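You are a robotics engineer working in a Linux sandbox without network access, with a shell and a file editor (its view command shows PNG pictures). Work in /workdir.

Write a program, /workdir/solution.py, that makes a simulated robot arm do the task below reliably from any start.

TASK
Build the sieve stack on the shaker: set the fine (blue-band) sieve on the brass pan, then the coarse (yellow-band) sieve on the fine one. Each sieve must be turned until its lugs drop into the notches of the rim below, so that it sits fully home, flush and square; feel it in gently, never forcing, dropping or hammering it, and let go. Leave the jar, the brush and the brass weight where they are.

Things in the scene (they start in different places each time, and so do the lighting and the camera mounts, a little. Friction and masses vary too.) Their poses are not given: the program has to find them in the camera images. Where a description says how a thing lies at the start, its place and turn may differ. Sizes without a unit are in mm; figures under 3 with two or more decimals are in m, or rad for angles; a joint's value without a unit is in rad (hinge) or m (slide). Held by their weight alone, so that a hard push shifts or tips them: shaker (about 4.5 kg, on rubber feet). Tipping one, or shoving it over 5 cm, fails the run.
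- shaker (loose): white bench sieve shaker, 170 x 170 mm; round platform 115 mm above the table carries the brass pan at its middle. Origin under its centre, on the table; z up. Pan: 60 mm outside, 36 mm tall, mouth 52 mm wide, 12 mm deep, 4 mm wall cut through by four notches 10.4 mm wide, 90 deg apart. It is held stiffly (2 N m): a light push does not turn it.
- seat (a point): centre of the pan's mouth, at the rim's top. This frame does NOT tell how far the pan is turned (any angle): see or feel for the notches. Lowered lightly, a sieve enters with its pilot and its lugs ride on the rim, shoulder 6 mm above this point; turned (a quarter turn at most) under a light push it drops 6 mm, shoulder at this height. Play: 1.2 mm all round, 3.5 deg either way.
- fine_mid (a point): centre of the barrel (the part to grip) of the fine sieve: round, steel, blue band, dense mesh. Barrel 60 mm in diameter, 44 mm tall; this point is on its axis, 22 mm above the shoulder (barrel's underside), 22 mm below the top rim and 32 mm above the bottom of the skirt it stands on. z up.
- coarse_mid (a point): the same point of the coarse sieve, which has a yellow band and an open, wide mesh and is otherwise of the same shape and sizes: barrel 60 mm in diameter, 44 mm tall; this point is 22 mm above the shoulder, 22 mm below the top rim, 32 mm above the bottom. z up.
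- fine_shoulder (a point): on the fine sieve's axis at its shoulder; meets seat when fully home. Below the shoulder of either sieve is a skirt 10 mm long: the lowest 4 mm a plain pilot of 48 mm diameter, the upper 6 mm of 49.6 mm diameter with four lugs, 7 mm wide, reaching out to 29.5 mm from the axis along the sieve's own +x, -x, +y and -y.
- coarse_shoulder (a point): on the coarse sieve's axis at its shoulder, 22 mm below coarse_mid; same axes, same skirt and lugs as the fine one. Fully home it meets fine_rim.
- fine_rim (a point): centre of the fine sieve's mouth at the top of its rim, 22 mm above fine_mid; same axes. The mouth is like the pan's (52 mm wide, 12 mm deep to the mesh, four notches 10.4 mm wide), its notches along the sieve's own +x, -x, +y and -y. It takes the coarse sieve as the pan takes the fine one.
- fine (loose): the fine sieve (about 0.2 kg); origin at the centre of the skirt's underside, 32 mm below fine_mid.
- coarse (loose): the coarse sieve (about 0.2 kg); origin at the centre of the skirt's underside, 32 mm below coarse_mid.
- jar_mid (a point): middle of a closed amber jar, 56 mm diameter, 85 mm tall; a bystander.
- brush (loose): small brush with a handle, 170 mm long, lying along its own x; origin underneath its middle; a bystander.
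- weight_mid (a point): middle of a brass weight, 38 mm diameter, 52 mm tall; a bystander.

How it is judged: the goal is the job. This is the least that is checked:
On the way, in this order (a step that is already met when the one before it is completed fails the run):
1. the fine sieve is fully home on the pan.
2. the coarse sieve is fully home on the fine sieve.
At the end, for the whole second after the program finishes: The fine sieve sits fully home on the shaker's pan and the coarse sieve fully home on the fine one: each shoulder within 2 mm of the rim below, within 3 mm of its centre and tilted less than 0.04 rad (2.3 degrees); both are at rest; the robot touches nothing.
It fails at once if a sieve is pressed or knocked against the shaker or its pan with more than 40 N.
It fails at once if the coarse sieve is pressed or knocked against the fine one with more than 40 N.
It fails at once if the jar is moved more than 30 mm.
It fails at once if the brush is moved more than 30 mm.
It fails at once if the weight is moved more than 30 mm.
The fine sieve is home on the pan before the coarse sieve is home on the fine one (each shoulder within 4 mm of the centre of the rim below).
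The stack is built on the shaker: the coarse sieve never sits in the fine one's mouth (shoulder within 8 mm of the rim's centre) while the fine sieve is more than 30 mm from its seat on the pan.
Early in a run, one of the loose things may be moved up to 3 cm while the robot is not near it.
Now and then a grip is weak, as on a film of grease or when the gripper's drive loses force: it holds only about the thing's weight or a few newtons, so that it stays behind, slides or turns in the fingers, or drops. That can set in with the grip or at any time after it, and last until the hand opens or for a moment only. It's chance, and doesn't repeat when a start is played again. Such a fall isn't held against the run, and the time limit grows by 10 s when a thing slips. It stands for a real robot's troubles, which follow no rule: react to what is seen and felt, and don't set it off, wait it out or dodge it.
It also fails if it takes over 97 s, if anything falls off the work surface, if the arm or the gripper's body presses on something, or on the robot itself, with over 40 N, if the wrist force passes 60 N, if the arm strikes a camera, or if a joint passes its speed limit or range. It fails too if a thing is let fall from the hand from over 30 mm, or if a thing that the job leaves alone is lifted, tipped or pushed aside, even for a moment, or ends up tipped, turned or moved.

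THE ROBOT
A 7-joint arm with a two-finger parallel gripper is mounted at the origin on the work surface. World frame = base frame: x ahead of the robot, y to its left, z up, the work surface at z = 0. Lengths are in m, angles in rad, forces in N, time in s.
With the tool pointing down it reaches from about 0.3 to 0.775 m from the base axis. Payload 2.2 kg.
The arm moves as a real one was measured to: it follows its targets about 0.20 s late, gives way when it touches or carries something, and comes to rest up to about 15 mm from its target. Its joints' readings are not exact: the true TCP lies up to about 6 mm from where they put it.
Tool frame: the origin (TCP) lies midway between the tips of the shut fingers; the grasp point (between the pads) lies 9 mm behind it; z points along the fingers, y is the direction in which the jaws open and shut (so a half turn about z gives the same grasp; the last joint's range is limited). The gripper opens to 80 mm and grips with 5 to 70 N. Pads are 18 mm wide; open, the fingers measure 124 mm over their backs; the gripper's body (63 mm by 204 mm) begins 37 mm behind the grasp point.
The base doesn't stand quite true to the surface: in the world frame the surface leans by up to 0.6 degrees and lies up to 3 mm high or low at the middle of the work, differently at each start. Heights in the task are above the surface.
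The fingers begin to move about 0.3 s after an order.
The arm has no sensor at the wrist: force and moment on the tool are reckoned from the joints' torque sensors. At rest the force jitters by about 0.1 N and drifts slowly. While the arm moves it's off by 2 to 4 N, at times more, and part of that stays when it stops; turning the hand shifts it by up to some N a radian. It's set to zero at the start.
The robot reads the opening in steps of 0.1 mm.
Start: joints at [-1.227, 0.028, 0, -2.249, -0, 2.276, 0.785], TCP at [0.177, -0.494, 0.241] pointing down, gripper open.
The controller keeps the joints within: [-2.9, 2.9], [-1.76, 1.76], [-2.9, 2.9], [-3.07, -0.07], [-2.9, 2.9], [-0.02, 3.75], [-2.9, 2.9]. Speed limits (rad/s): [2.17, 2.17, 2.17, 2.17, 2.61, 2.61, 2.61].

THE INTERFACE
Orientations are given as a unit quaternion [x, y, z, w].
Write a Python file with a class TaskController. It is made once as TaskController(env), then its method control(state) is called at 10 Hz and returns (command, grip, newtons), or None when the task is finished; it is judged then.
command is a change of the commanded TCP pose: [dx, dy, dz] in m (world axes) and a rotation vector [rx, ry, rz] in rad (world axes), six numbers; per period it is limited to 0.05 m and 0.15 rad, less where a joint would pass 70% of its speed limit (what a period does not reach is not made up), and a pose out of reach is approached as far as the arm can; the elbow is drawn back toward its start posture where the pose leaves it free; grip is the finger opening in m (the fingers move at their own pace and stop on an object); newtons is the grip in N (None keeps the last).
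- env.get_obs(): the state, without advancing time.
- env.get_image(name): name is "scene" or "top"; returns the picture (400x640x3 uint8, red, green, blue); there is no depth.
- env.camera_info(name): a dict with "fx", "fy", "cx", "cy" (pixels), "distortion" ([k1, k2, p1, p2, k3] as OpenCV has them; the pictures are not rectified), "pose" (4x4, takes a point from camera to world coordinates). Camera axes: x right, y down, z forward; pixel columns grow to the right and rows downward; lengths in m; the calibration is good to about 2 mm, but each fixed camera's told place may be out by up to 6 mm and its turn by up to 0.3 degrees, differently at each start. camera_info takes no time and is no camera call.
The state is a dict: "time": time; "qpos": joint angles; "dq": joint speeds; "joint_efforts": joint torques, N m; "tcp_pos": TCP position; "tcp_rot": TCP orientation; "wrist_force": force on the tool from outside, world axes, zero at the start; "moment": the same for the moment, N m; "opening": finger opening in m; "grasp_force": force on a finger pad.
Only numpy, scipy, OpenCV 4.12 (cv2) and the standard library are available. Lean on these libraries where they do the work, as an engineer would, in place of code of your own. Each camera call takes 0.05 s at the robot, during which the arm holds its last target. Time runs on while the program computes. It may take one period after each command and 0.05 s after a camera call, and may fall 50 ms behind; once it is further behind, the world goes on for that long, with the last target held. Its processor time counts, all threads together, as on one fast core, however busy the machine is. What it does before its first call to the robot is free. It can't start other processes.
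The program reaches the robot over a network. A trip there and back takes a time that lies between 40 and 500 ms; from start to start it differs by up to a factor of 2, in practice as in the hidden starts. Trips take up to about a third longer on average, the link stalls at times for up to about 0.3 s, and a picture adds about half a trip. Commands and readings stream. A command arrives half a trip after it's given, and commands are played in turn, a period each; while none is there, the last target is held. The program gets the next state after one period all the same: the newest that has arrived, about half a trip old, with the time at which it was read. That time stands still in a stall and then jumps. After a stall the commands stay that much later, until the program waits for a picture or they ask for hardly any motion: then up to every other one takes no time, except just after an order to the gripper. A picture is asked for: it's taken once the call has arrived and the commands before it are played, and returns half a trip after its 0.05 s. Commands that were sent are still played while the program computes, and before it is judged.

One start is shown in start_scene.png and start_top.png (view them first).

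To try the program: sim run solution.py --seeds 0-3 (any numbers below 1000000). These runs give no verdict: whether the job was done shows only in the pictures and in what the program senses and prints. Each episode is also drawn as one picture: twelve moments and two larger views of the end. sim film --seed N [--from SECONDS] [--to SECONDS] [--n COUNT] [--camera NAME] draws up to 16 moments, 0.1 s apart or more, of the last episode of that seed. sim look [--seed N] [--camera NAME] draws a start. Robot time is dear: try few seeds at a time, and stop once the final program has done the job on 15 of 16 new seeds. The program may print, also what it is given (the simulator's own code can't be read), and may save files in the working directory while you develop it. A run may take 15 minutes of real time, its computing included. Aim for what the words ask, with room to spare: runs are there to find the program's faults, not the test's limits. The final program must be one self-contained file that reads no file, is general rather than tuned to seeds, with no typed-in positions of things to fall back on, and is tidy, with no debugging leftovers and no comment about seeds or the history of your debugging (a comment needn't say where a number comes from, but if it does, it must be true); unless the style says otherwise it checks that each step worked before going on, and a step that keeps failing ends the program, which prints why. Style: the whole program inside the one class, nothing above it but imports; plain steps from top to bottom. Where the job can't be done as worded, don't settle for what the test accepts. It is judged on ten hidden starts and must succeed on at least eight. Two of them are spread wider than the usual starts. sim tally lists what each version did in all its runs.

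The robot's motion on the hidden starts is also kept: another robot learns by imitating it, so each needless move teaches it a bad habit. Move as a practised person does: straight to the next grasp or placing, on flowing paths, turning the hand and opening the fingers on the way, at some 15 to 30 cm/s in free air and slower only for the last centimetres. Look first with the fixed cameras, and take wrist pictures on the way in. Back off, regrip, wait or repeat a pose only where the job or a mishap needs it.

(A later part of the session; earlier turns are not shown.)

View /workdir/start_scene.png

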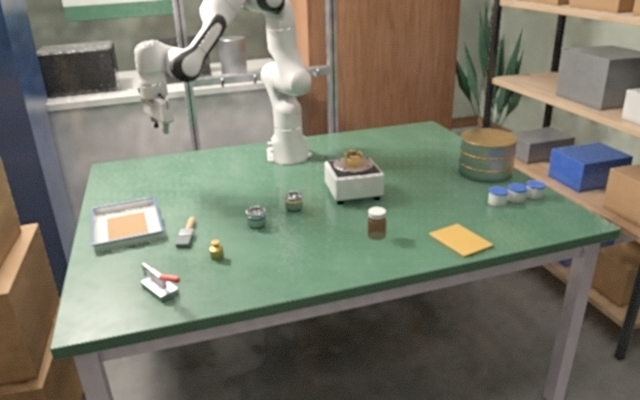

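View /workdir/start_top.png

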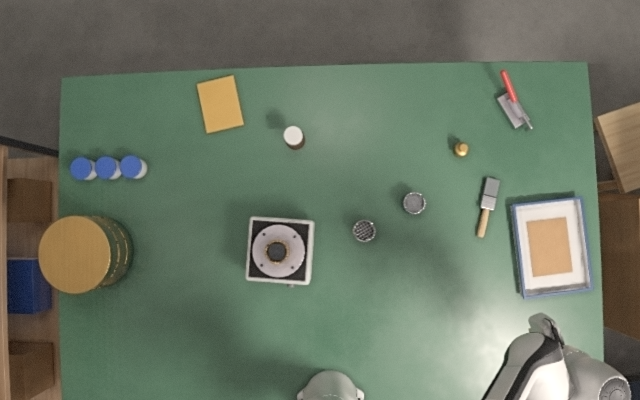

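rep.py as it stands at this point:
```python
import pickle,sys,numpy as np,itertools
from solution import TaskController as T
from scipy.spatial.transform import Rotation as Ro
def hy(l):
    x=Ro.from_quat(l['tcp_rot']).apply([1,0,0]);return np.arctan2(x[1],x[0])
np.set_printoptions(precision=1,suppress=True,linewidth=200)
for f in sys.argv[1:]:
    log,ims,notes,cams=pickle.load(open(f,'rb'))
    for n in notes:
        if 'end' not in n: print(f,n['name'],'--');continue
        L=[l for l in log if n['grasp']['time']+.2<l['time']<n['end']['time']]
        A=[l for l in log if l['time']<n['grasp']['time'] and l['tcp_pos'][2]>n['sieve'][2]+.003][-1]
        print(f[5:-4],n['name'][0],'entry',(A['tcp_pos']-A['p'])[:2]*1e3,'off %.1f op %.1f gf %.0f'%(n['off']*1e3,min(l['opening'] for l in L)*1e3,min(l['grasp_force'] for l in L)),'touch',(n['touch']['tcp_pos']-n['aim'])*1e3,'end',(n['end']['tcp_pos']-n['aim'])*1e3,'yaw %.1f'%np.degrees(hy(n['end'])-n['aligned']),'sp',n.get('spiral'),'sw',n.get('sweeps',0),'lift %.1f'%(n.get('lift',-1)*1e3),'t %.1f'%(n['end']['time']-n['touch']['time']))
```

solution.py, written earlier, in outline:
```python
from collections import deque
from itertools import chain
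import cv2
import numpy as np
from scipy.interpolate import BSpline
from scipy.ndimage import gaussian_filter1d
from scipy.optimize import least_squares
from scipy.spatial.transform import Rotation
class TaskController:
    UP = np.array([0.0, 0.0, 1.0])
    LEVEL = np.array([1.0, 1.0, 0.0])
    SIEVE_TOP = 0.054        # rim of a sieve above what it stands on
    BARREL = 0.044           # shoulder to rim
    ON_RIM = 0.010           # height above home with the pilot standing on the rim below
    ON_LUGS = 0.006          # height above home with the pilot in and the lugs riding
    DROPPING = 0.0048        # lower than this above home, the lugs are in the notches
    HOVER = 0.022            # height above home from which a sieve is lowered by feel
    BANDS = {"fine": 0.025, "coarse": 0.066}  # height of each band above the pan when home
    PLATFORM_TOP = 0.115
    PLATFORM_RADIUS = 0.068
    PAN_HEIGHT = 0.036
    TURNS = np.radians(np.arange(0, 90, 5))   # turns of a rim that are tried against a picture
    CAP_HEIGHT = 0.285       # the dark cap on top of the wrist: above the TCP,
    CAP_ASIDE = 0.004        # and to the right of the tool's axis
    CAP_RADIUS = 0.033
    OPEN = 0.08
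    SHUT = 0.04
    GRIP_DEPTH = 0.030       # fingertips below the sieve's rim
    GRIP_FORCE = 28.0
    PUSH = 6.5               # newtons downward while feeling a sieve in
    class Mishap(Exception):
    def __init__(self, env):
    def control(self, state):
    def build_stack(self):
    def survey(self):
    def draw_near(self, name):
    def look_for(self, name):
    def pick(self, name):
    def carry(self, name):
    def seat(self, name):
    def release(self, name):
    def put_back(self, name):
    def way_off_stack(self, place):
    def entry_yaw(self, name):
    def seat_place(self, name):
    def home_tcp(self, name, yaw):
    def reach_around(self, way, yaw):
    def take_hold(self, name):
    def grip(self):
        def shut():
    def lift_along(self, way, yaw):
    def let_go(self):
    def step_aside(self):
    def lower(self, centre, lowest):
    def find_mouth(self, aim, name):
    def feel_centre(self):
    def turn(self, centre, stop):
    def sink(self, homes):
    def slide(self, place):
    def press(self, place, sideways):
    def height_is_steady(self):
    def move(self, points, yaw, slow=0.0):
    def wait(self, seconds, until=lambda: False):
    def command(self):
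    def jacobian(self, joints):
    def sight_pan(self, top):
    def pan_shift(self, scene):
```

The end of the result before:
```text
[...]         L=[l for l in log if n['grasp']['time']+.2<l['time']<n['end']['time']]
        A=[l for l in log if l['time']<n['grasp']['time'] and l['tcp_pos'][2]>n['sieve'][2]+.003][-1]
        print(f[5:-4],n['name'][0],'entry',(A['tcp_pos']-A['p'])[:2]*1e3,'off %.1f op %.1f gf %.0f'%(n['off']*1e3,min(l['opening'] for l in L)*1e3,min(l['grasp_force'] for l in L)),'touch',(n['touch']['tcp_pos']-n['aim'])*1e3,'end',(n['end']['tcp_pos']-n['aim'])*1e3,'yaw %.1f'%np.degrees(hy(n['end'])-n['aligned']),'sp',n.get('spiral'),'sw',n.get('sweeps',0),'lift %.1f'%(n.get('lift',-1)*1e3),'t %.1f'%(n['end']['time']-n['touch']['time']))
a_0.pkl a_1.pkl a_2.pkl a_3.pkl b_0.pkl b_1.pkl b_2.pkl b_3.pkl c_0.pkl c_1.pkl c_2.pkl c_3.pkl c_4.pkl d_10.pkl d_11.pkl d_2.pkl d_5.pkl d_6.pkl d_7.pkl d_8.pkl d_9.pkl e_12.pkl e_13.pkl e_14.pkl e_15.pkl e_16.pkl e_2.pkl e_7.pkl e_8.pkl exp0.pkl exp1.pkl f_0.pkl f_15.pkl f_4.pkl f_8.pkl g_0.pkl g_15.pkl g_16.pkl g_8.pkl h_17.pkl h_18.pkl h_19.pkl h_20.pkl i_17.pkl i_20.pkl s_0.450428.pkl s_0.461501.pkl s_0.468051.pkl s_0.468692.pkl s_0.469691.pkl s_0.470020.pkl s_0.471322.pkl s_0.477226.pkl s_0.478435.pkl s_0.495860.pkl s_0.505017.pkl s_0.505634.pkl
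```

```bash
cd /workdir && ls -t pics | head; python3 - <<'E'
import pickle,numpy as np
np.set_printoptions(precision=1,suppress=True,linewidth=200)
for f in ['data/i_20.pkl','data/i_17.pkl']:
    log,ims,notes,cams=pickle.load(open(f,'rb'))
    print(f)
    for n in notes: print(n['name'],'grasp',n['grasp']['tcp_pos']*1e3,'sieve',n['sieve']*1e3,'aim',n['aim']*1e3,'touch',n['touch']['tcp_pos']*1e3,'end',n['end']['tcp_pos']*1e3)
log,ims,notes,cams=pickle.load(open('data/i_20.pkl','rb'))
for i,l in enumerate(log):
    if l['tcp_pos'][2]<0.06 or l['tag'] in('lower','sink','turn','find_mouth','let_go'): print(i,'%.1f'%l['time'],l['tag'],l['tcp_pos']*1e3,'goal z %.1f'%(l['p'][2]*1e3),'op %.1f gf %.0f'%(l['opening']*1e3,l['grasp_force']),l['wrist_force'])
E
```

```text
z0.png
plot.png
film_60_20.png
film_60_17.png
film_58_20.png
film_58_19.png
film_58_18.png
film_58_17.png
film_54_16.png
film_54_15.png
data/i_20.pkl
fine grasp [ 596.4 -234.9   25.4] sieve [ 598.5 -235.5   54. ] aim [539.7 232.1 177.7] touch [540.7 230.4 184.5] end [541.  235.5 179.9]
coarse grasp [ 441.4 -352.6   24.4] sieve [ 442.4 -354.8   54. ] aim [538.7 235.  225.5] touch [539.9 233.6 226.5] end [540.3 233.9 226. ]
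data/i_17.pkl
fine grasp [ 645.9 -215.1   25.7] sieve [ 641.6 -204.2   54. ] aim [529.  195.7 176. ] touch [529.6 195.6 184.8] end [527.8 197.2 179. ]
coarse grasp [ 492.6 -207.4   24.5] sieve [ 487.4 -198.3   54. ] aim [528.3 199.1 222.9] touch [528.1 199.2 237.1] end [531.6 196.1 227.3]
33 4.8 reach_around [ 593.2 -234.5   56.3] goal z 33.0 op 80.0 gf 0 [-4.5 -2.1  0.7]
34 4.8 reach_around [ 593.  -234.4   49.5] goal z 29.5 op 80.0 gf 0 [-3.  -2.1  0.9]
35 4.9 reach_around [ 593.5 -234.5   44. ] goal z 26.8 op 80.0 gf 0 [-3.6 -2.1  1.1]
36 5.1 reach_around [ 594.1 -234.7   38.2] goal z 25.0 op 80.0 gf 0 [-4.2 -2.8  1.4]
37 5.2 reach_around [ 594.4 -234.7   34.3] goal z 24.0 op 80.0 gf 0 [-4.3 -2.6  1.1]
38 5.3 reach_around [ 594.6 -234.8   30.5] goal z 24.0 op 80.0 gf 0 [-4.6 -2.9  1.2]
39 5.3 reach_around [ 594.8 -234.8   28.3] goal z 24.0 op 80.0 gf 0 [-4.4 -2.6  1.3]
40 5.5 pick [ 595.  -234.9   26.1] goal z 24.0 op 80.0 gf 0 [-4.5 -2.6  1.5]
41 5.5 pick [ 595.1 -235.    25.3] goal z 24.0 op 80.0 gf 0 [-4.6 -2.4  1.6]
42 5.7 grip [ 595.5 -235.1   25. ] goal z 24.0 op 80.0 gf 0 [-4.5 -2.2  1.5]
43 6.0 grip [ 596.3 -235.    25.4] goal z 24.0 op 68.4 gf 0 [-4.7 -2.6  0.7]
44 6.1 lift_along [ 596.4 -234.9   25.4] goal z 27.8 op 59.5 gf 27 [-4.8 -2.3  1. ]
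45 6.2 lift_along [ 596.4 -234.9   25.4] goal z 37.4 op 59.5 gf 28 [-5.2 -2.1  2.3]
46 6.3 lift_along [ 596.5 -234.9   25.4] goal z 52.9 op 59.5 gf 28 [-5.5 -2.1  2.5]
47 6.4 lift_along [ 596.6 -235.    25.5] goal z 24.0 op 59.5 gf 7 [-4.7 -2.4 -1.1]
48 6.4 lift_along [ 596.6 -235.    25.5] goal z 24.0 op 59.5 gf 7 [-4.7 -2.4 -1.1]
49 6.6 let_go [ 599.3 -235.9   35.8] goal z 35.8 op 59.5 gf 7 [-4.7 -3.7 -2.9]
50 6.7 let_go [ 601.3 -236.6   47.6] goal z 35.8 op 59.5 gf 28 [-4.1 -2.6 -1. ]
51 6.8 let_go [ 601.6 -236.6   52.4] goal z 35.8 op 59.5 gf 28 [-2.7 -2.1  0.5]
52 6.9 let_go [ 598.3 -235.5   45.1] goal z 35.8 op 59.5 gf 28 [-4.  -2.6 -1.3]
53 7.0 let_go [ 595.  -234.3   34.5] goal z 35.8 op 59.5 gf 28 [-4.4 -2.4 -2.5]
54 7.1 let_go [ 593.4 -233.9   31.4] goal z 35.8 op 59.5 gf 28 [-4.6 -3.  -1.5]
55 7.2 let_go [ 593.7 -234.1   31.5] goal z 35.8 op 62.9 gf 1 [-4.1 -1.3  1.5]
56 7.3 grip [ 594.3 -234.    31.7] goal z 35.8 op 71.2 gf 0 [-4.8 -3.1  0.5]
57 7.4 grip [ 594.6 -234.2   31.9] goal z 35.8 op 78.6 gf 0 [-4.9 -3.  -0.1]
58 7.5 grip [ 596.  -235.    33.2] goal z 35.8 op 79.8 gf 0 [-5.4 -2.3  0.3]
59 7.6 grip [ 597.6 -235.8   35. ] goal z 35.8 op 79.9 gf 0 [-4.6 -2.5 -0.4]
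60 7.7 grip [ 598.8 -236.1   36.3] goal z 35.8 op 80.0 gf 0 [-4.9 -2.1 -0.2]
61 7.8 grip [ 599.2 -236.2   36.7] goal z 35.8 op 80.0 gf 0 [-4.6 -1.9 -0.2]
62 7.9 grip [ 599.3 -236.2   36.8] goal z 35.8 op 77.9 gf 0 [-4.6 -1.9 -0.1]
63 8.0 grip [ 599.2 -236.1   36.7] goal z 35.8 op 69.1 gf 0 [-4.7 -1.9 -0.2]
64 8.1 lift_along [ 599.3 -236.    36.7] goal z 39.5 op 59.4 gf 23 [-4.3 -1.7 -0.6]
65 8.2 lift_along [ 599.1 -235.9   36.7] goal z 48.8 op 59.3 gf 28 [-4.2 -1.9  0.2]
66 8.3 lift_along [ 599.1 -235.9   36.7] goal z 63.8 op 59.3 gf 28 [-4.2 -2.   0.2]
67 8.4 lift_along [ 598.9 -235.9   36.7] goal z 84.6 op 59.3 gf 28 [-4.1 -2.2  0. ]
68 8.5 lift_along [ 598.5 -235.7   36.9] goal z 110.4 op 59.3 gf 28 [-4.4 -1.9 -2.5]
69 8.6 lift_along [ 598.5 -235.7   38.7] goal z 131.2 op 59.3 gf 28 [-4.3 -2.3 -3.2]
70 8.7 lift_along [ 598.9 -235.9   45. ] goal z 146.4 op 59.3 gf 28 [-4.8 -1.7 -3.4]
71 8.8 lift_along [ 599.9 -236.4   56.4] goal z 158.8 op 59.3 gf 28 [-3.9 -2.5 -3.4]
96 11.3 lower [531.1 235.7 195.6] goal z 186.4 op 59.3 gf 28 [-5.3 -4.5 -0. ]
97 11.9 lower [532.6 236.3 189. ] goal z 184.4 op 59.3 gf 28 [-4.9 -3.6 -1.1]
98 12.0 lower [532.7 236.3 189.1] goal z 182.4 op 59.3 gf 28 [-5.3 -3.5 -1.3]
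99 12.1 lower [534.2 234.8 189. ] goal z 181.0 op 59.3 gf 28 [-5. -4. -1.]
100 12.2 lower [537.  231.9 188. ] goal z 180.0 op 59.3 gf 28 [-5.7 -4.2 -1.7]
101 12.3 lower [538.8 229.7 186. ] goal z 178.0 op 59.3 gf 28 [-5.4 -4.8 -1.1]
102 12.4 lower [539.8 229.3 184.7] goal z 176.7 op 59.3 gf 28 [-5.8 -4.  -0.5]
103 12.5 lower [540.1 229.6 184.5] goal z 176.5 op 59.3 gf 28 [-6.9 -4.5  1.9]
104 12.6 lower [540.4 230.1 184.5] goal z 176.5 op 59.3 gf 28 [-6.8 -4.5  1.5]
105 12.7 find_mouth [540.7 230.4 184.5] goal z 184.5 op 59.3 gf 28 [-6.9 -4.8  2.1]
106 12.8 find_mouth [541.  230.6 184.5] goal z 184.5 op 59.3 gf 28 [-6.8 -4.7  2. ]
107 12.9 find_mouth [541.2 230.8 184.5] goal z 184.5 op 59.3 gf 28 [-6.7 -5.1  2.6]
108 13.0 find_mouth [541.3 231.  184.4] goal z 184.4 op 59.3 gf 28 [-6.9 -5.2  3.5]
109 13.1 find_mouth [542.  232.2 184.4] goal z 184.4 op 59.3 gf 28 [-7.  -5.3  3.7]
110 13.2 find_mouth [541.9 233.2 184.2] goal z 184.2 op 59.3 gf 28 [-5.6 -5.1  2.8]
111 13.3 sink [540.7 235.  182.2] goal z 182.2 op 59.3 gf 28 [-5.5 -3.4 -1.5]
112 13.4 sink [540.  236.  180.5] goal z 180.5 op 59.3 gf 28 [-2.9 -3.   1.1]
113 13.5 sink [540.3 235.8 180.3] goal z 180.3 op 59.3 gf 28 [-3.9 -2.4  2.7]
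114 13.6 sink [540.7 235.6 180.2] goal z 180.2 op 59.3 gf 28 [-5.8 -2.3  2.4]
115 13.7 sink [540.8 235.6 180.1] goal z 180.1 op 59.3 gf 28 [-5.5 -2.9  3.4]
116 13.8 sink [540.8 235.5 180. ] goal z 180.0 op 59.3 gf 28 [-5.2 -2.6  4. ]
117 13.9 sink [540.8 235.5 180. ] goal z 180.0 op 59.3 gf 28 [-5.  -2.4  4.5]
118 14.0 sink [540.8 235.5 180. ] goal z 180.0 op 59.3 gf 28 [-5.4 -2.4  4.3]
119 14.1 sink [540.8 235.5 180. ] goal z 180.0 op 59.3 gf 28 [-5.2 -2.4  4.1]
120 14.2 sink [540.9 235.5 180. ] goal z 180.0 op 59.3 gf 28 [-5.4 -2.5  4. ]
121 14.3 sink [540.9 235.5 180. ] goal z 180.0 op 59.3 gf 28 [-5.6 -2.5  4. ]
122 14.4 sink [540.9 235.5 179.9] goal z 179.9 op 59.3 gf 28 [-5.7 -2.5  4.2]
123 14.5 sink [541.  235.5 179.9] goal z 179.9 op 59.3 gf 28 [-5.6 -2.5  4.1]
124 14.6 let_go [541.  235.5 179.9] goal z 179.9 op 59.3 gf 28 [-5.7 -2.5  4.4]
125 14.7 let_go [541.  235.5 179.9] goal z 179.9 op 59.3 gf 28 [-6.  -2.5  4.4]
126 14.8 let_go [541.2 235.5 179.9] goal z 179.9 op 59.3 gf 28 [-7.  -2.3  3.4]
127 14.9 let_go [542.2 235.1 179.8] goal z 179.9 op 59.3 gf 28 [-6.  -3.  -1.2]
128 15.0 let_go [543.2 234.5 178.9] goal z 179.9 op 59.3 gf 28 [-5.7 -2.3 -0.9]
129 15.1 let_go [543.9 234.7 178.4] goal z 179.9 op 62.8 gf 0 [-5.4 -3.6  0.6]
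164 19.2 reach_around [ 438.8 -351.6   53. ] goal z 30.5 op 80.0 gf 0 [-3.3 -2.   0.6]
165 19.3 reach_around [ 439.3 -351.6   46.3] goal z 27.5 op 80.0 gf 0 [-3.4 -2.2  1. ]
166 19.4 reach_around [ 439.3 -351.9   40.7] goal z 25.3 op 80.0 gf 0 [-3.4 -2.3  0.7]
167 19.5 reach_around [ 439.3 -352.2   36.2] goal z 24.0 op 80.0 gf 0 [-4.7 -2.3  0.6]
168 19.6 reach_around [ 439.3 -352.3   32.4] goal z 24.0 op 80.0 gf 0 [-4.7 -2.2  1.3]
169 19.7 reach_around [ 439.7 -352.2   28.6] goal z 24.0 op 80.0 gf 0 [-4.2 -2.4  0.7]
170 19.8 pick [ 440.3 -351.8   26.5] goal z 24.0 op 80.0 gf 0 [-3.6 -2.3  0.3]
171 19.9 pick [ 440.8 -351.6   24.9] goal z 24.0 op 80.0 gf 0 [-4.2 -2.1  0.5]
172 20.0 grip [ 441.1 -351.6   24.5] goal z 24.0 op 80.0 gf 0 [-4.1 -2.   0.5]
173 20.3 grip [ 441.2 -352.8   24.4] goal z 24.0 op 70.8 gf 0 [-4.6 -1.7  0.9]
174 20.4 lift_along [ 441.4 -352.6   24.4] goal z 27.7 op 59.6 gf 28 [-5.  -1.8  1.8]
175 20.5 lift_along [ 441.5 -352.7   24.4] goal z 37.1 op 59.5 gf 28 [-5.3 -1.5  2.4]
176 20.6 lift_along [ 441.6 -352.8   24.4] goal z 52.3 op 59.5 gf 28 [-5.  -1.4  2.5]
177 20.7 lift_along [ 441.7 -352.9   24.7] goal z 24.0 op 59.5 gf 7 [-5.  -2.1 -1.4]
178 20.8 lift_along [ 442.7 -354.3   28.9] goal z 24.0 op 59.5 gf 7 [-4.5 -2.3 -2.6]
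179 20.9 let_go [ 443.8 -355.5   37.3] goal z 37.3 op 59.5 gf 7 [-3.8 -2.1 -1.3]
180 21.0 let_go [ 444.6 -355.7   41.3] goal z 37.3 op 59.5 gf 28 [-3.2 -3.1 -0.9]
181 21.1 let_go [ 442.3 -353.6   36.4] goal z 37.3 op 59.5 gf 28 [-2.9 -2.4 -1.5]
182 21.2 let_go [ 440.1 -352.    33.2] goal z 37.3 op 59.5 gf 28 [-4.4 -2.3 -1.7]
183 21.3 let_go [ 439.6 -351.8   33. ] goal z 37.3 op 59.8 gf 14 [-3.8 -2.9 -1.6]
184 21.4 grip [ 440.  -351.9   33.7] goal z 37.3 op 64.3 gf 0 [-4.7 -2.5 -0.1]
185 21.5 grip [ 441.2 -352.4   36.3] goal z 37.3 op 76.1 gf 0 [-5.  -2.4 -0.2]
186 21.6 grip [ 441.5 -352.5   37.7] goal z 37.3 op 79.4 gf 0 [-4.8 -2.5 -0.4]
187 21.7 grip [ 441.8 -352.9   38.4] goal z 37.3 op 79.9 gf 0 [-4.9 -2.4 -0.4]
188 21.8 grip [ 441.8 -353.1   38.5] goal z 37.3 op 80.0 gf 0 [-5.1 -2.3 -0.3]
189 21.9 grip [ 441.7 -353.1   38.4] goal z 37.3 op 73.1 gf 0 [-5.  -2.3 -0.3]
190 22.0 grip [ 441.7 -353.1   38.4] goal z 37.3 op 64.3 gf 0 [-5.1 -2.4 -0.3]
191 22.1 lift_along [ 441.7 -353.    38.3] goal z 41.1 op 59.6 gf 28 [-5.2 -2.2  1.5]
192 22.2 lift_along [ 441.7 -353.    38.3] goal z 50.7 op 59.6 gf 28 [-5.4 -2.1  2.3]
193 22.3 lift_along [ 441.7 -353.    38.3] goal z 66.3 op 59.6 gf 28 [-5.2 -2.   1.8]
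194 22.4 lift_along [ 441.9 -353.2   38.7] goal z 87.8 op 59.6 gf 28 [-5.4 -2.3 -2.5]
195 22.5 lift_along [ 442.1 -353.6   42. ] goal z 113.5 op 59.6 gf 28 [-4.6 -2.2 -3.1]
196 22.6 lift_along [ 442.4 -354.    47.8] goal z 133.1 op 59.6 gf 28 [-4.6 -3.  -2.8]
226 25.6 lower [534.6 230.9 245.3] goal z 233.6 op 59.6 gf 28 [-2.3 -1.1 -1.5]
227 25.7 lower [535.9 233.  241.6] goal z 233.6 op 59.6 gf 28 [-2.2 -1.2 -1.4]
228 25.8 lower [536.3 234.3 238.7] goal z 231.6 op 59.6 gf 28 [-2.  -1.1 -1.2]
229 25.9 lower [536.6 235.  236.2] goal z 229.6 op 59.6 gf 28 [-2.1 -1.4 -0.8]
230 26.0 lower [537.  235.1 234.5] goal z 227.6 op 59.6 gf 28 [-2.2 -1.4 -0.9]
231 26.1 lower [537.5 234.6 234.1] goal z 226.1 op 59.6 gf 28 [-2.6 -1.5 -0.9]
232 26.2 lower [538.3 233.6 233.9] goal z 225.9 op 59.6 gf 28 [-2.7 -1.7 -0.6]
233 26.3 lower [539.  233.2 233.3] goal z 225.3 op 59.6 gf 28 [-2.  -1.1 -0.5]
234 26.4 lower [539.7 233.2 232.2] goal z 224.2 op 59.6 gf 28 [-2.2 -0.9 -0.4]
235 26.5 lower [540.2 233.5 230.1] goal z 222.2 op 59.6 gf 28 [-2.  -0.9 -0.9]
236 26.6 lower [540.  233.4 228.1] goal z 220.2 op 59.6 gf 28 [-2.3 -0.8 -0.9]
237 26.7 lower [539.7 233.3 226.9] goal z 218.9 op 59.6 gf 28 [-2.  -0.6 -0.1]
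238 26.8 lower [539.8 233.4 226.6] goal z 218.6 op 59.6 gf 28 [-2.5 -0.8  1.5]
239 26.9 lower [539.9 233.6 226.5] goal z 218.5 op 59.6 gf 28 [-2.7 -1.1  2.2]
240 27.0 sink [539.9 233.6 226.5] goal z 226.5 op 59.6 gf 28 [-3.2 -1.2  2.6]
241 27.1 sink [540.2 233.9 226.3] goal z 226.3 op 59.8 gf 28 [-3.6 -1.7  4.1]
242 27.2 sink [540.2 234.  226.2] goal z 226.2 op 59.8 gf 28 [-4.  -1.6  4.9]
243 27.3 sink [540.3 234.1 226.1] goal z 226.1 op 59.8 gf 28 [-4.  -1.9  5.7]
244 27.4 sink [540.3 233.9 226. ] goal z 226.0 op 59.8 gf 28 [-4.1 -1.1  7.3]
245 27.5 sink [540.3 233.9 226. ] goal z 226.0 op 59.8 gf 28 [-4.  -0.9  7.7]
246 27.6 let_go [540.3 233.9 226. ] goal z 226.0 op 59.8 gf 28 [-3.8 -1.   7.4]
247 27.7 let_go [540.3 233.9 226. ] goal z 226.0 op 59.8 gf 28 [-3.8 -0.9  7.2]
248 27.8 let_go [540.3 233.9 226. ] goal z 226.0 op 59.8 gf 28 [-3.9 -0.8  7.2]
249 27.9 let_go [540.3 233.9 226. ] goal z 226.0 op 59.8 gf 28 [-4.2 -0.9  7.3]
250 28.0 let_go [540.5 233.9 226.3] goal z 226.0 op 59.8 gf 28 [-3.6 -1.   3. ]
251 28.1 let_go [540.6 233.9 226.5] goal z 226.0 op 59.8 gf 28 [-3.2 -0.7  2.2]
252 28.2 let_go [540.6 234.  226.5] goal z 226.0 op 63.7 gf 0 [-2.  -0.4  1.2]
```

View /workdir/pics/film_60_20.png

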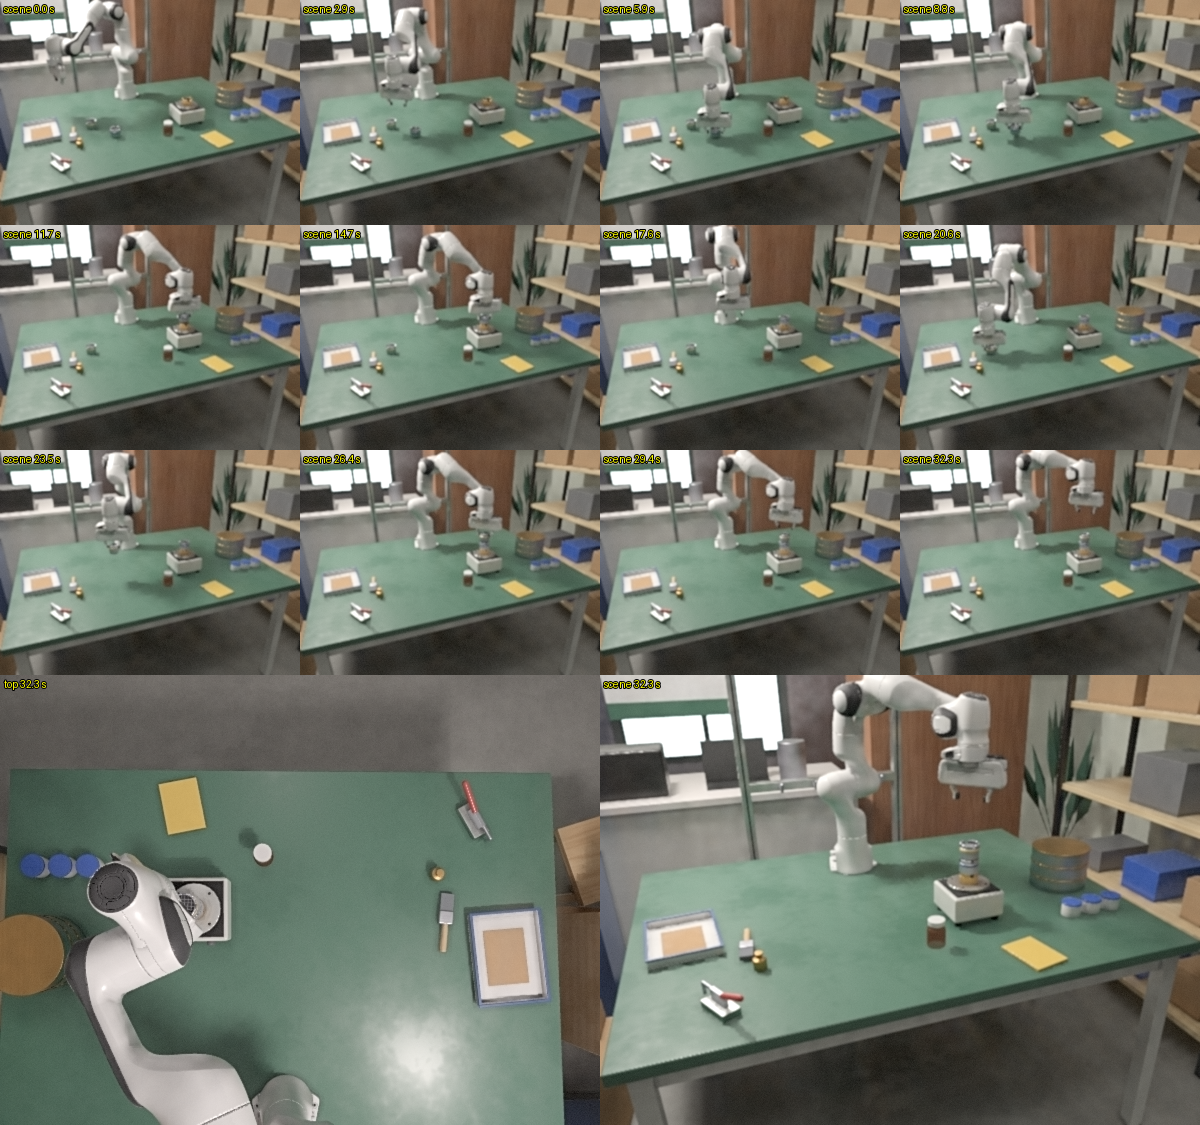

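```bash
cd /workdir && python3 rep.py data/d_*.pkl data/e_*.pkl data/g_*.pkl data/h_*.pkl | sed 's/entry \[[^]]*\] //'; python3 - <<'E'
import pickle,glob,numpy as np,cv2
from solution import TaskController as T
I=[]
for f in sorted(glob.glob('data/[degi]_*.pkl')):
    log,ims,notes,cams=pickle.load(open(f,'rb'))
    t=T.__new__(T);t.cameras=cams;n=[n for n in notes if 'pan' in n]
    if not n: continue
    t.shift={"top":0,"scene":n[-1]['shift']};t.pan=n[-1]['pan']
    im=[im for tag,c,im,st,i in ims if c=='scene'][-1]
    c=cv2.resize(cv2.getRectSubPix(im,(33,57),tuple(t.project('scene',t.pan+[0,0,.03]).round())),None,fx=7,fy=7,interpolation=cv2.INTER_CUBIC)
    a,b=[t.band_lift(im.astype(np.float32),k)*1e3 for k in('fine','coarse')]
    cv2.putText(c,'%s %.1f %.1f'%(f[5:-4],a,b),(3,15),0,.55,(255,255,0),2);I.append(c)
while len(I)%8: I.append(I[0]*0)
cv2.imwrite('pics/z1.png',np.vstack([np.hstack(I[i:i+8]) for i in range(0,len(I),8)])[...,::-1])
E
```

View /workdir/pics/z1.png

```text
d_10 f off 0.4 op 59.5 gf 28 touch [ 0.8 -0.6 11.1] end [ 2.3 -4.9  1.7] yaw 2.2 sp 18 sw 2 lift -0.5 t 12.8
d_10 c off 1.2 op 59.5 gf 28 touch [0.7 0.3 6. ] end [-2.1 -1.2  1. ] yaw -0.1 sp None sw 1 lift -0.5 t 1.9
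d_11 f off -0.2 op 59.5 gf 28 touch [ 0.4 -1.1 10.1] end [ 1.7 -1.3  1. ] yaw -2.1 sp 4 sw 1 lift 0.5 t 4.6
d_11 c off -0.0 op 59.5 gf 28 touch [-0.1 -0.9  4.2] end [ 0.9 -1.4 -1.4] yaw 0.4 sp None sw 1 lift 0.5 t 1.6
d_2 f off -0.5 op 59.5 gf 0 touch [ 1.8 -0.1 12.1] end [ 1.  -3.2  2. ] yaw 45.0 sp 15 sw 3 lift 1.0 t 24.1
d_2 c off -1.0 op 59.5 gf 0 touch [ 0.5 -0.7  8.1] end [-1.1 -1.2  2.1] yaw 47.7 sp -38 sw 3 lift -1.0 t 26.4
d_5 f off -0.3 op 59.5 gf 28 touch [ 1.8 -0.3 15.8] end [ 4.1 -3.9  6.2] yaw -1.5 sp 17 sw 1 lift -1.0 t 5.6
d_5 c off 3.0 op 59.5 gf 28 touch [ 1.5 -0.9  8.5] end [-2.7 -0.3 -0.9] yaw -1.9 sp 12 sw 1 lift -0.5 t 3.3
d_6 f off 0.1 op 59.5 gf 28 touch [ 0.9 -0.6  7.6] end [-0.8  0.7  1.7] yaw -7.1 sp -26 sw 2 lift 3.0 t 11.5
d_6 c off -2.0 op 59.5 gf 28 touch [ 1.1 -0.7  9.2] end [ 4.7  0.7 -0.4] yaw 4.1 sp 18 sw 1 lift 1.5 t 2.5
d_7 f off 0.1 op 59.5 gf 28 touch [ 1.1 -1.  14.9] end [ 5.4 -9.3  5.1] yaw 2.3 sp 31 sw 1 lift -2.5 t 6.7
d_7 c off -1.7 op 59.5 gf 28 touch [ 1.1 -1.  10. ] end [-6.4  2.2  0.1] yaw -0.5 sp 25 sw 1 lift -2.0 t 4.4
data/d_8.pkl fine --
d_9 f off -0.1 op 59.5 gf 28 touch [ 0.8 -0.9  9.6] end [ 2.4 -2.5  0.3] yaw -4.9 sp 18 sw 1 lift -1.0 t 6.5
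d_9 c off 0.4 op 59.5 gf 28 touch [0.4 0.1 4.6] end [-1.1 -1.5 -1.4] yaw -0.7 sp None sw 1 lift -1.0 t 1.8
e_12 f off 0.9 op 59.5 gf 28 touch [1.3 0.3 4.4] end [-1.7 -0.7 -1.4] yaw -0.1 sp -26 sw 1 lift -0.5 t 4.9
e_12 c off -0.1 op 59.5 gf 28 touch [ 0.5 -0.4  1.5] end [ 0.5 -0.5  1.5] yaw 3.9 sp None sw 0 lift 0.5 t 1.3
e_13 f off -0.1 op 59.5 gf 28 touch [ 0.1 -0.5  7.5] end [-0.8  0.1  1.8] yaw -1.1 sp -26 sw 1 lift 3.0 t 5.5
e_13 c off -1.7 op 59.5 gf 28 touch [ 1.  -0.6  5.7] end [ 0.4 -2.8  0.1] yaw -0.5 sp None sw 1 lift 0.5 t 2.3
e_14 f off 0.6 op 59.5 gf 28 touch [1.6 0.  9.9] end [-0.6  3.4  0.3] yaw 1.0 sp 5 sw 1 lift -1.0 t 4.3
e_14 c off -1.5 op 59.5 gf 28 touch [ 0.1 -0.3  6.4] end [ 0.  -2.   0.9] yaw 0.1 sp None sw 1 lift -0.5 t 1.8
e_16 f off 0.3 op 59.5 gf 28 touch [ 0.2 -0.8  9.2] end [ 0.7  3.3 -0.6] yaw 0.4 sp 5 sw 1 lift -2.0 t 4.4
e_16 c off 0.1 op 59.5 gf 28 touch [ 0.1 -0.3  4.9] end [ 0.5 -2.1 -0.4] yaw 1.1 sp None sw 1 lift -0.5 t 1.5
e_2 f off 0.1 op 59.5 gf 28 touch [0.8 0.2 2.1] end [-0.6  0.1  2.1] yaw 4.4 sp -26 sw 1 lift 0.0 t 4.5
e_2 c off -0.7 op 59.5 gf 28 touch [ 0.2 -1.2  7.3] end [-1.3  1.1  2.2] yaw 3.2 sp None sw 1 lift -1.0 t 1.2
e_7 f off -0.6 op 59.5 gf 28 touch [ 1.1 -0.6 11. ] end [-0.7 -2.2  5.3] yaw 2.7 sp -26 sw 1 lift -1.0 t 4.4
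e_7 c off 1.2 op 59.5 gf 28 touch [ 0.1 -0.9  5.7] end [-2.   4.3  1.1] yaw 3.0 sp None sw 1 lift -2.0 t 1.9
e_8 f off 0.4 op 59.5 gf 28 touch [ 0.2 -0.4  5. ] end [0.9 0.6 0.1] yaw 2.4 sp 4 sw 1 lift 0.5 t 4.4
data/e_8.pkl coarse --
e_8 c off 0.1 op 59.5 gf 14 touch [ 0.7 -1.2  8. ] end [-0.2 -1.2  2.1] yaw 0.2 sp -38 sw 1 lift 0.5 t 5.4
data/g_0.pkl fine --
g_0 f off -0.1 op 59.5 gf 28 touch [ 0.8 -0.8  8.2] end [-1.2 -0.2  2.5] yaw -0.3 sp -26 sw 1 lift 0.0 t 5.5
data/g_0.pkl coarse --
data/g_0.pkl coarse --
g_0 c off -0.7 op 59.5 gf 28 touch [ 0.6 -0.  -1.1] end [ 0.8  0.  -1.2] yaw 4.9 sp None sw 0 lift 0.5 t 0.6
data/g_15.pkl fine --
g_15 f off 2.8 op 59.5 gf 28 touch [ 1.1 -0.9 10.9] end [-1.6  0.5  5.2] yaw -0.7 sp -26 sw 1 lift -1.5 t 5.4
data/g_15.pkl coarse --
g_15 c off 1.2 op 59.5 gf 28 touch [ 0.9 -0.8  8.3] end [ 0.7  0.6 -1.5] yaw -3.0 sp 4 sw 1 lift -2.0 t 2.6
data/g_16.pkl fine --
g_16 f off 0.5 op 59.5 gf 28 touch [ 0.3 -0.7  8.9] end [ 2.   2.5 -0.6] yaw -2.5 sp 5 sw 1 lift -1.0 t 4.9
data/g_16.pkl coarse --
g_16 c off -0.5 op 59.5 gf 28 touch [ 0.5 -0.9 -0.5] end [ 0.7 -0.8 -0.4] yaw 3.9 sp None sw 0 lift 1.0 t 0.6
data/g_8.pkl fine --
g_8 f off -0.4 op 59.5 gf 28 touch [ 0.6 -0.3  5.9] end [-0.7  0.9  0.2] yaw 29.1 sp -26 sw 3 lift 0.5 t 18.5
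data/g_8.pkl coarse --
g_8 c off 0.1 op 59.5 gf 28 touch [ 0.6 -1.3  9.6] end [-0.6  1.  -0.3] yaw -2.7 sp 5 sw 1 lift 2.5 t 2.8
data/h_17.pkl fine --
data/h_18.pkl fine --
data/h_19.pkl fine --
data/h_19.pkl fine --
h_19 f off 3.5 op 59.5 gf 28 touch [ 0.6 -0.8  9.7] end [-1.8 -0.9  3.9] yaw -3.5 sp -26 sw 1 lift 0.5 t 5.9
data/h_19.pkl coarse --
data/h_20.pkl fine --
```

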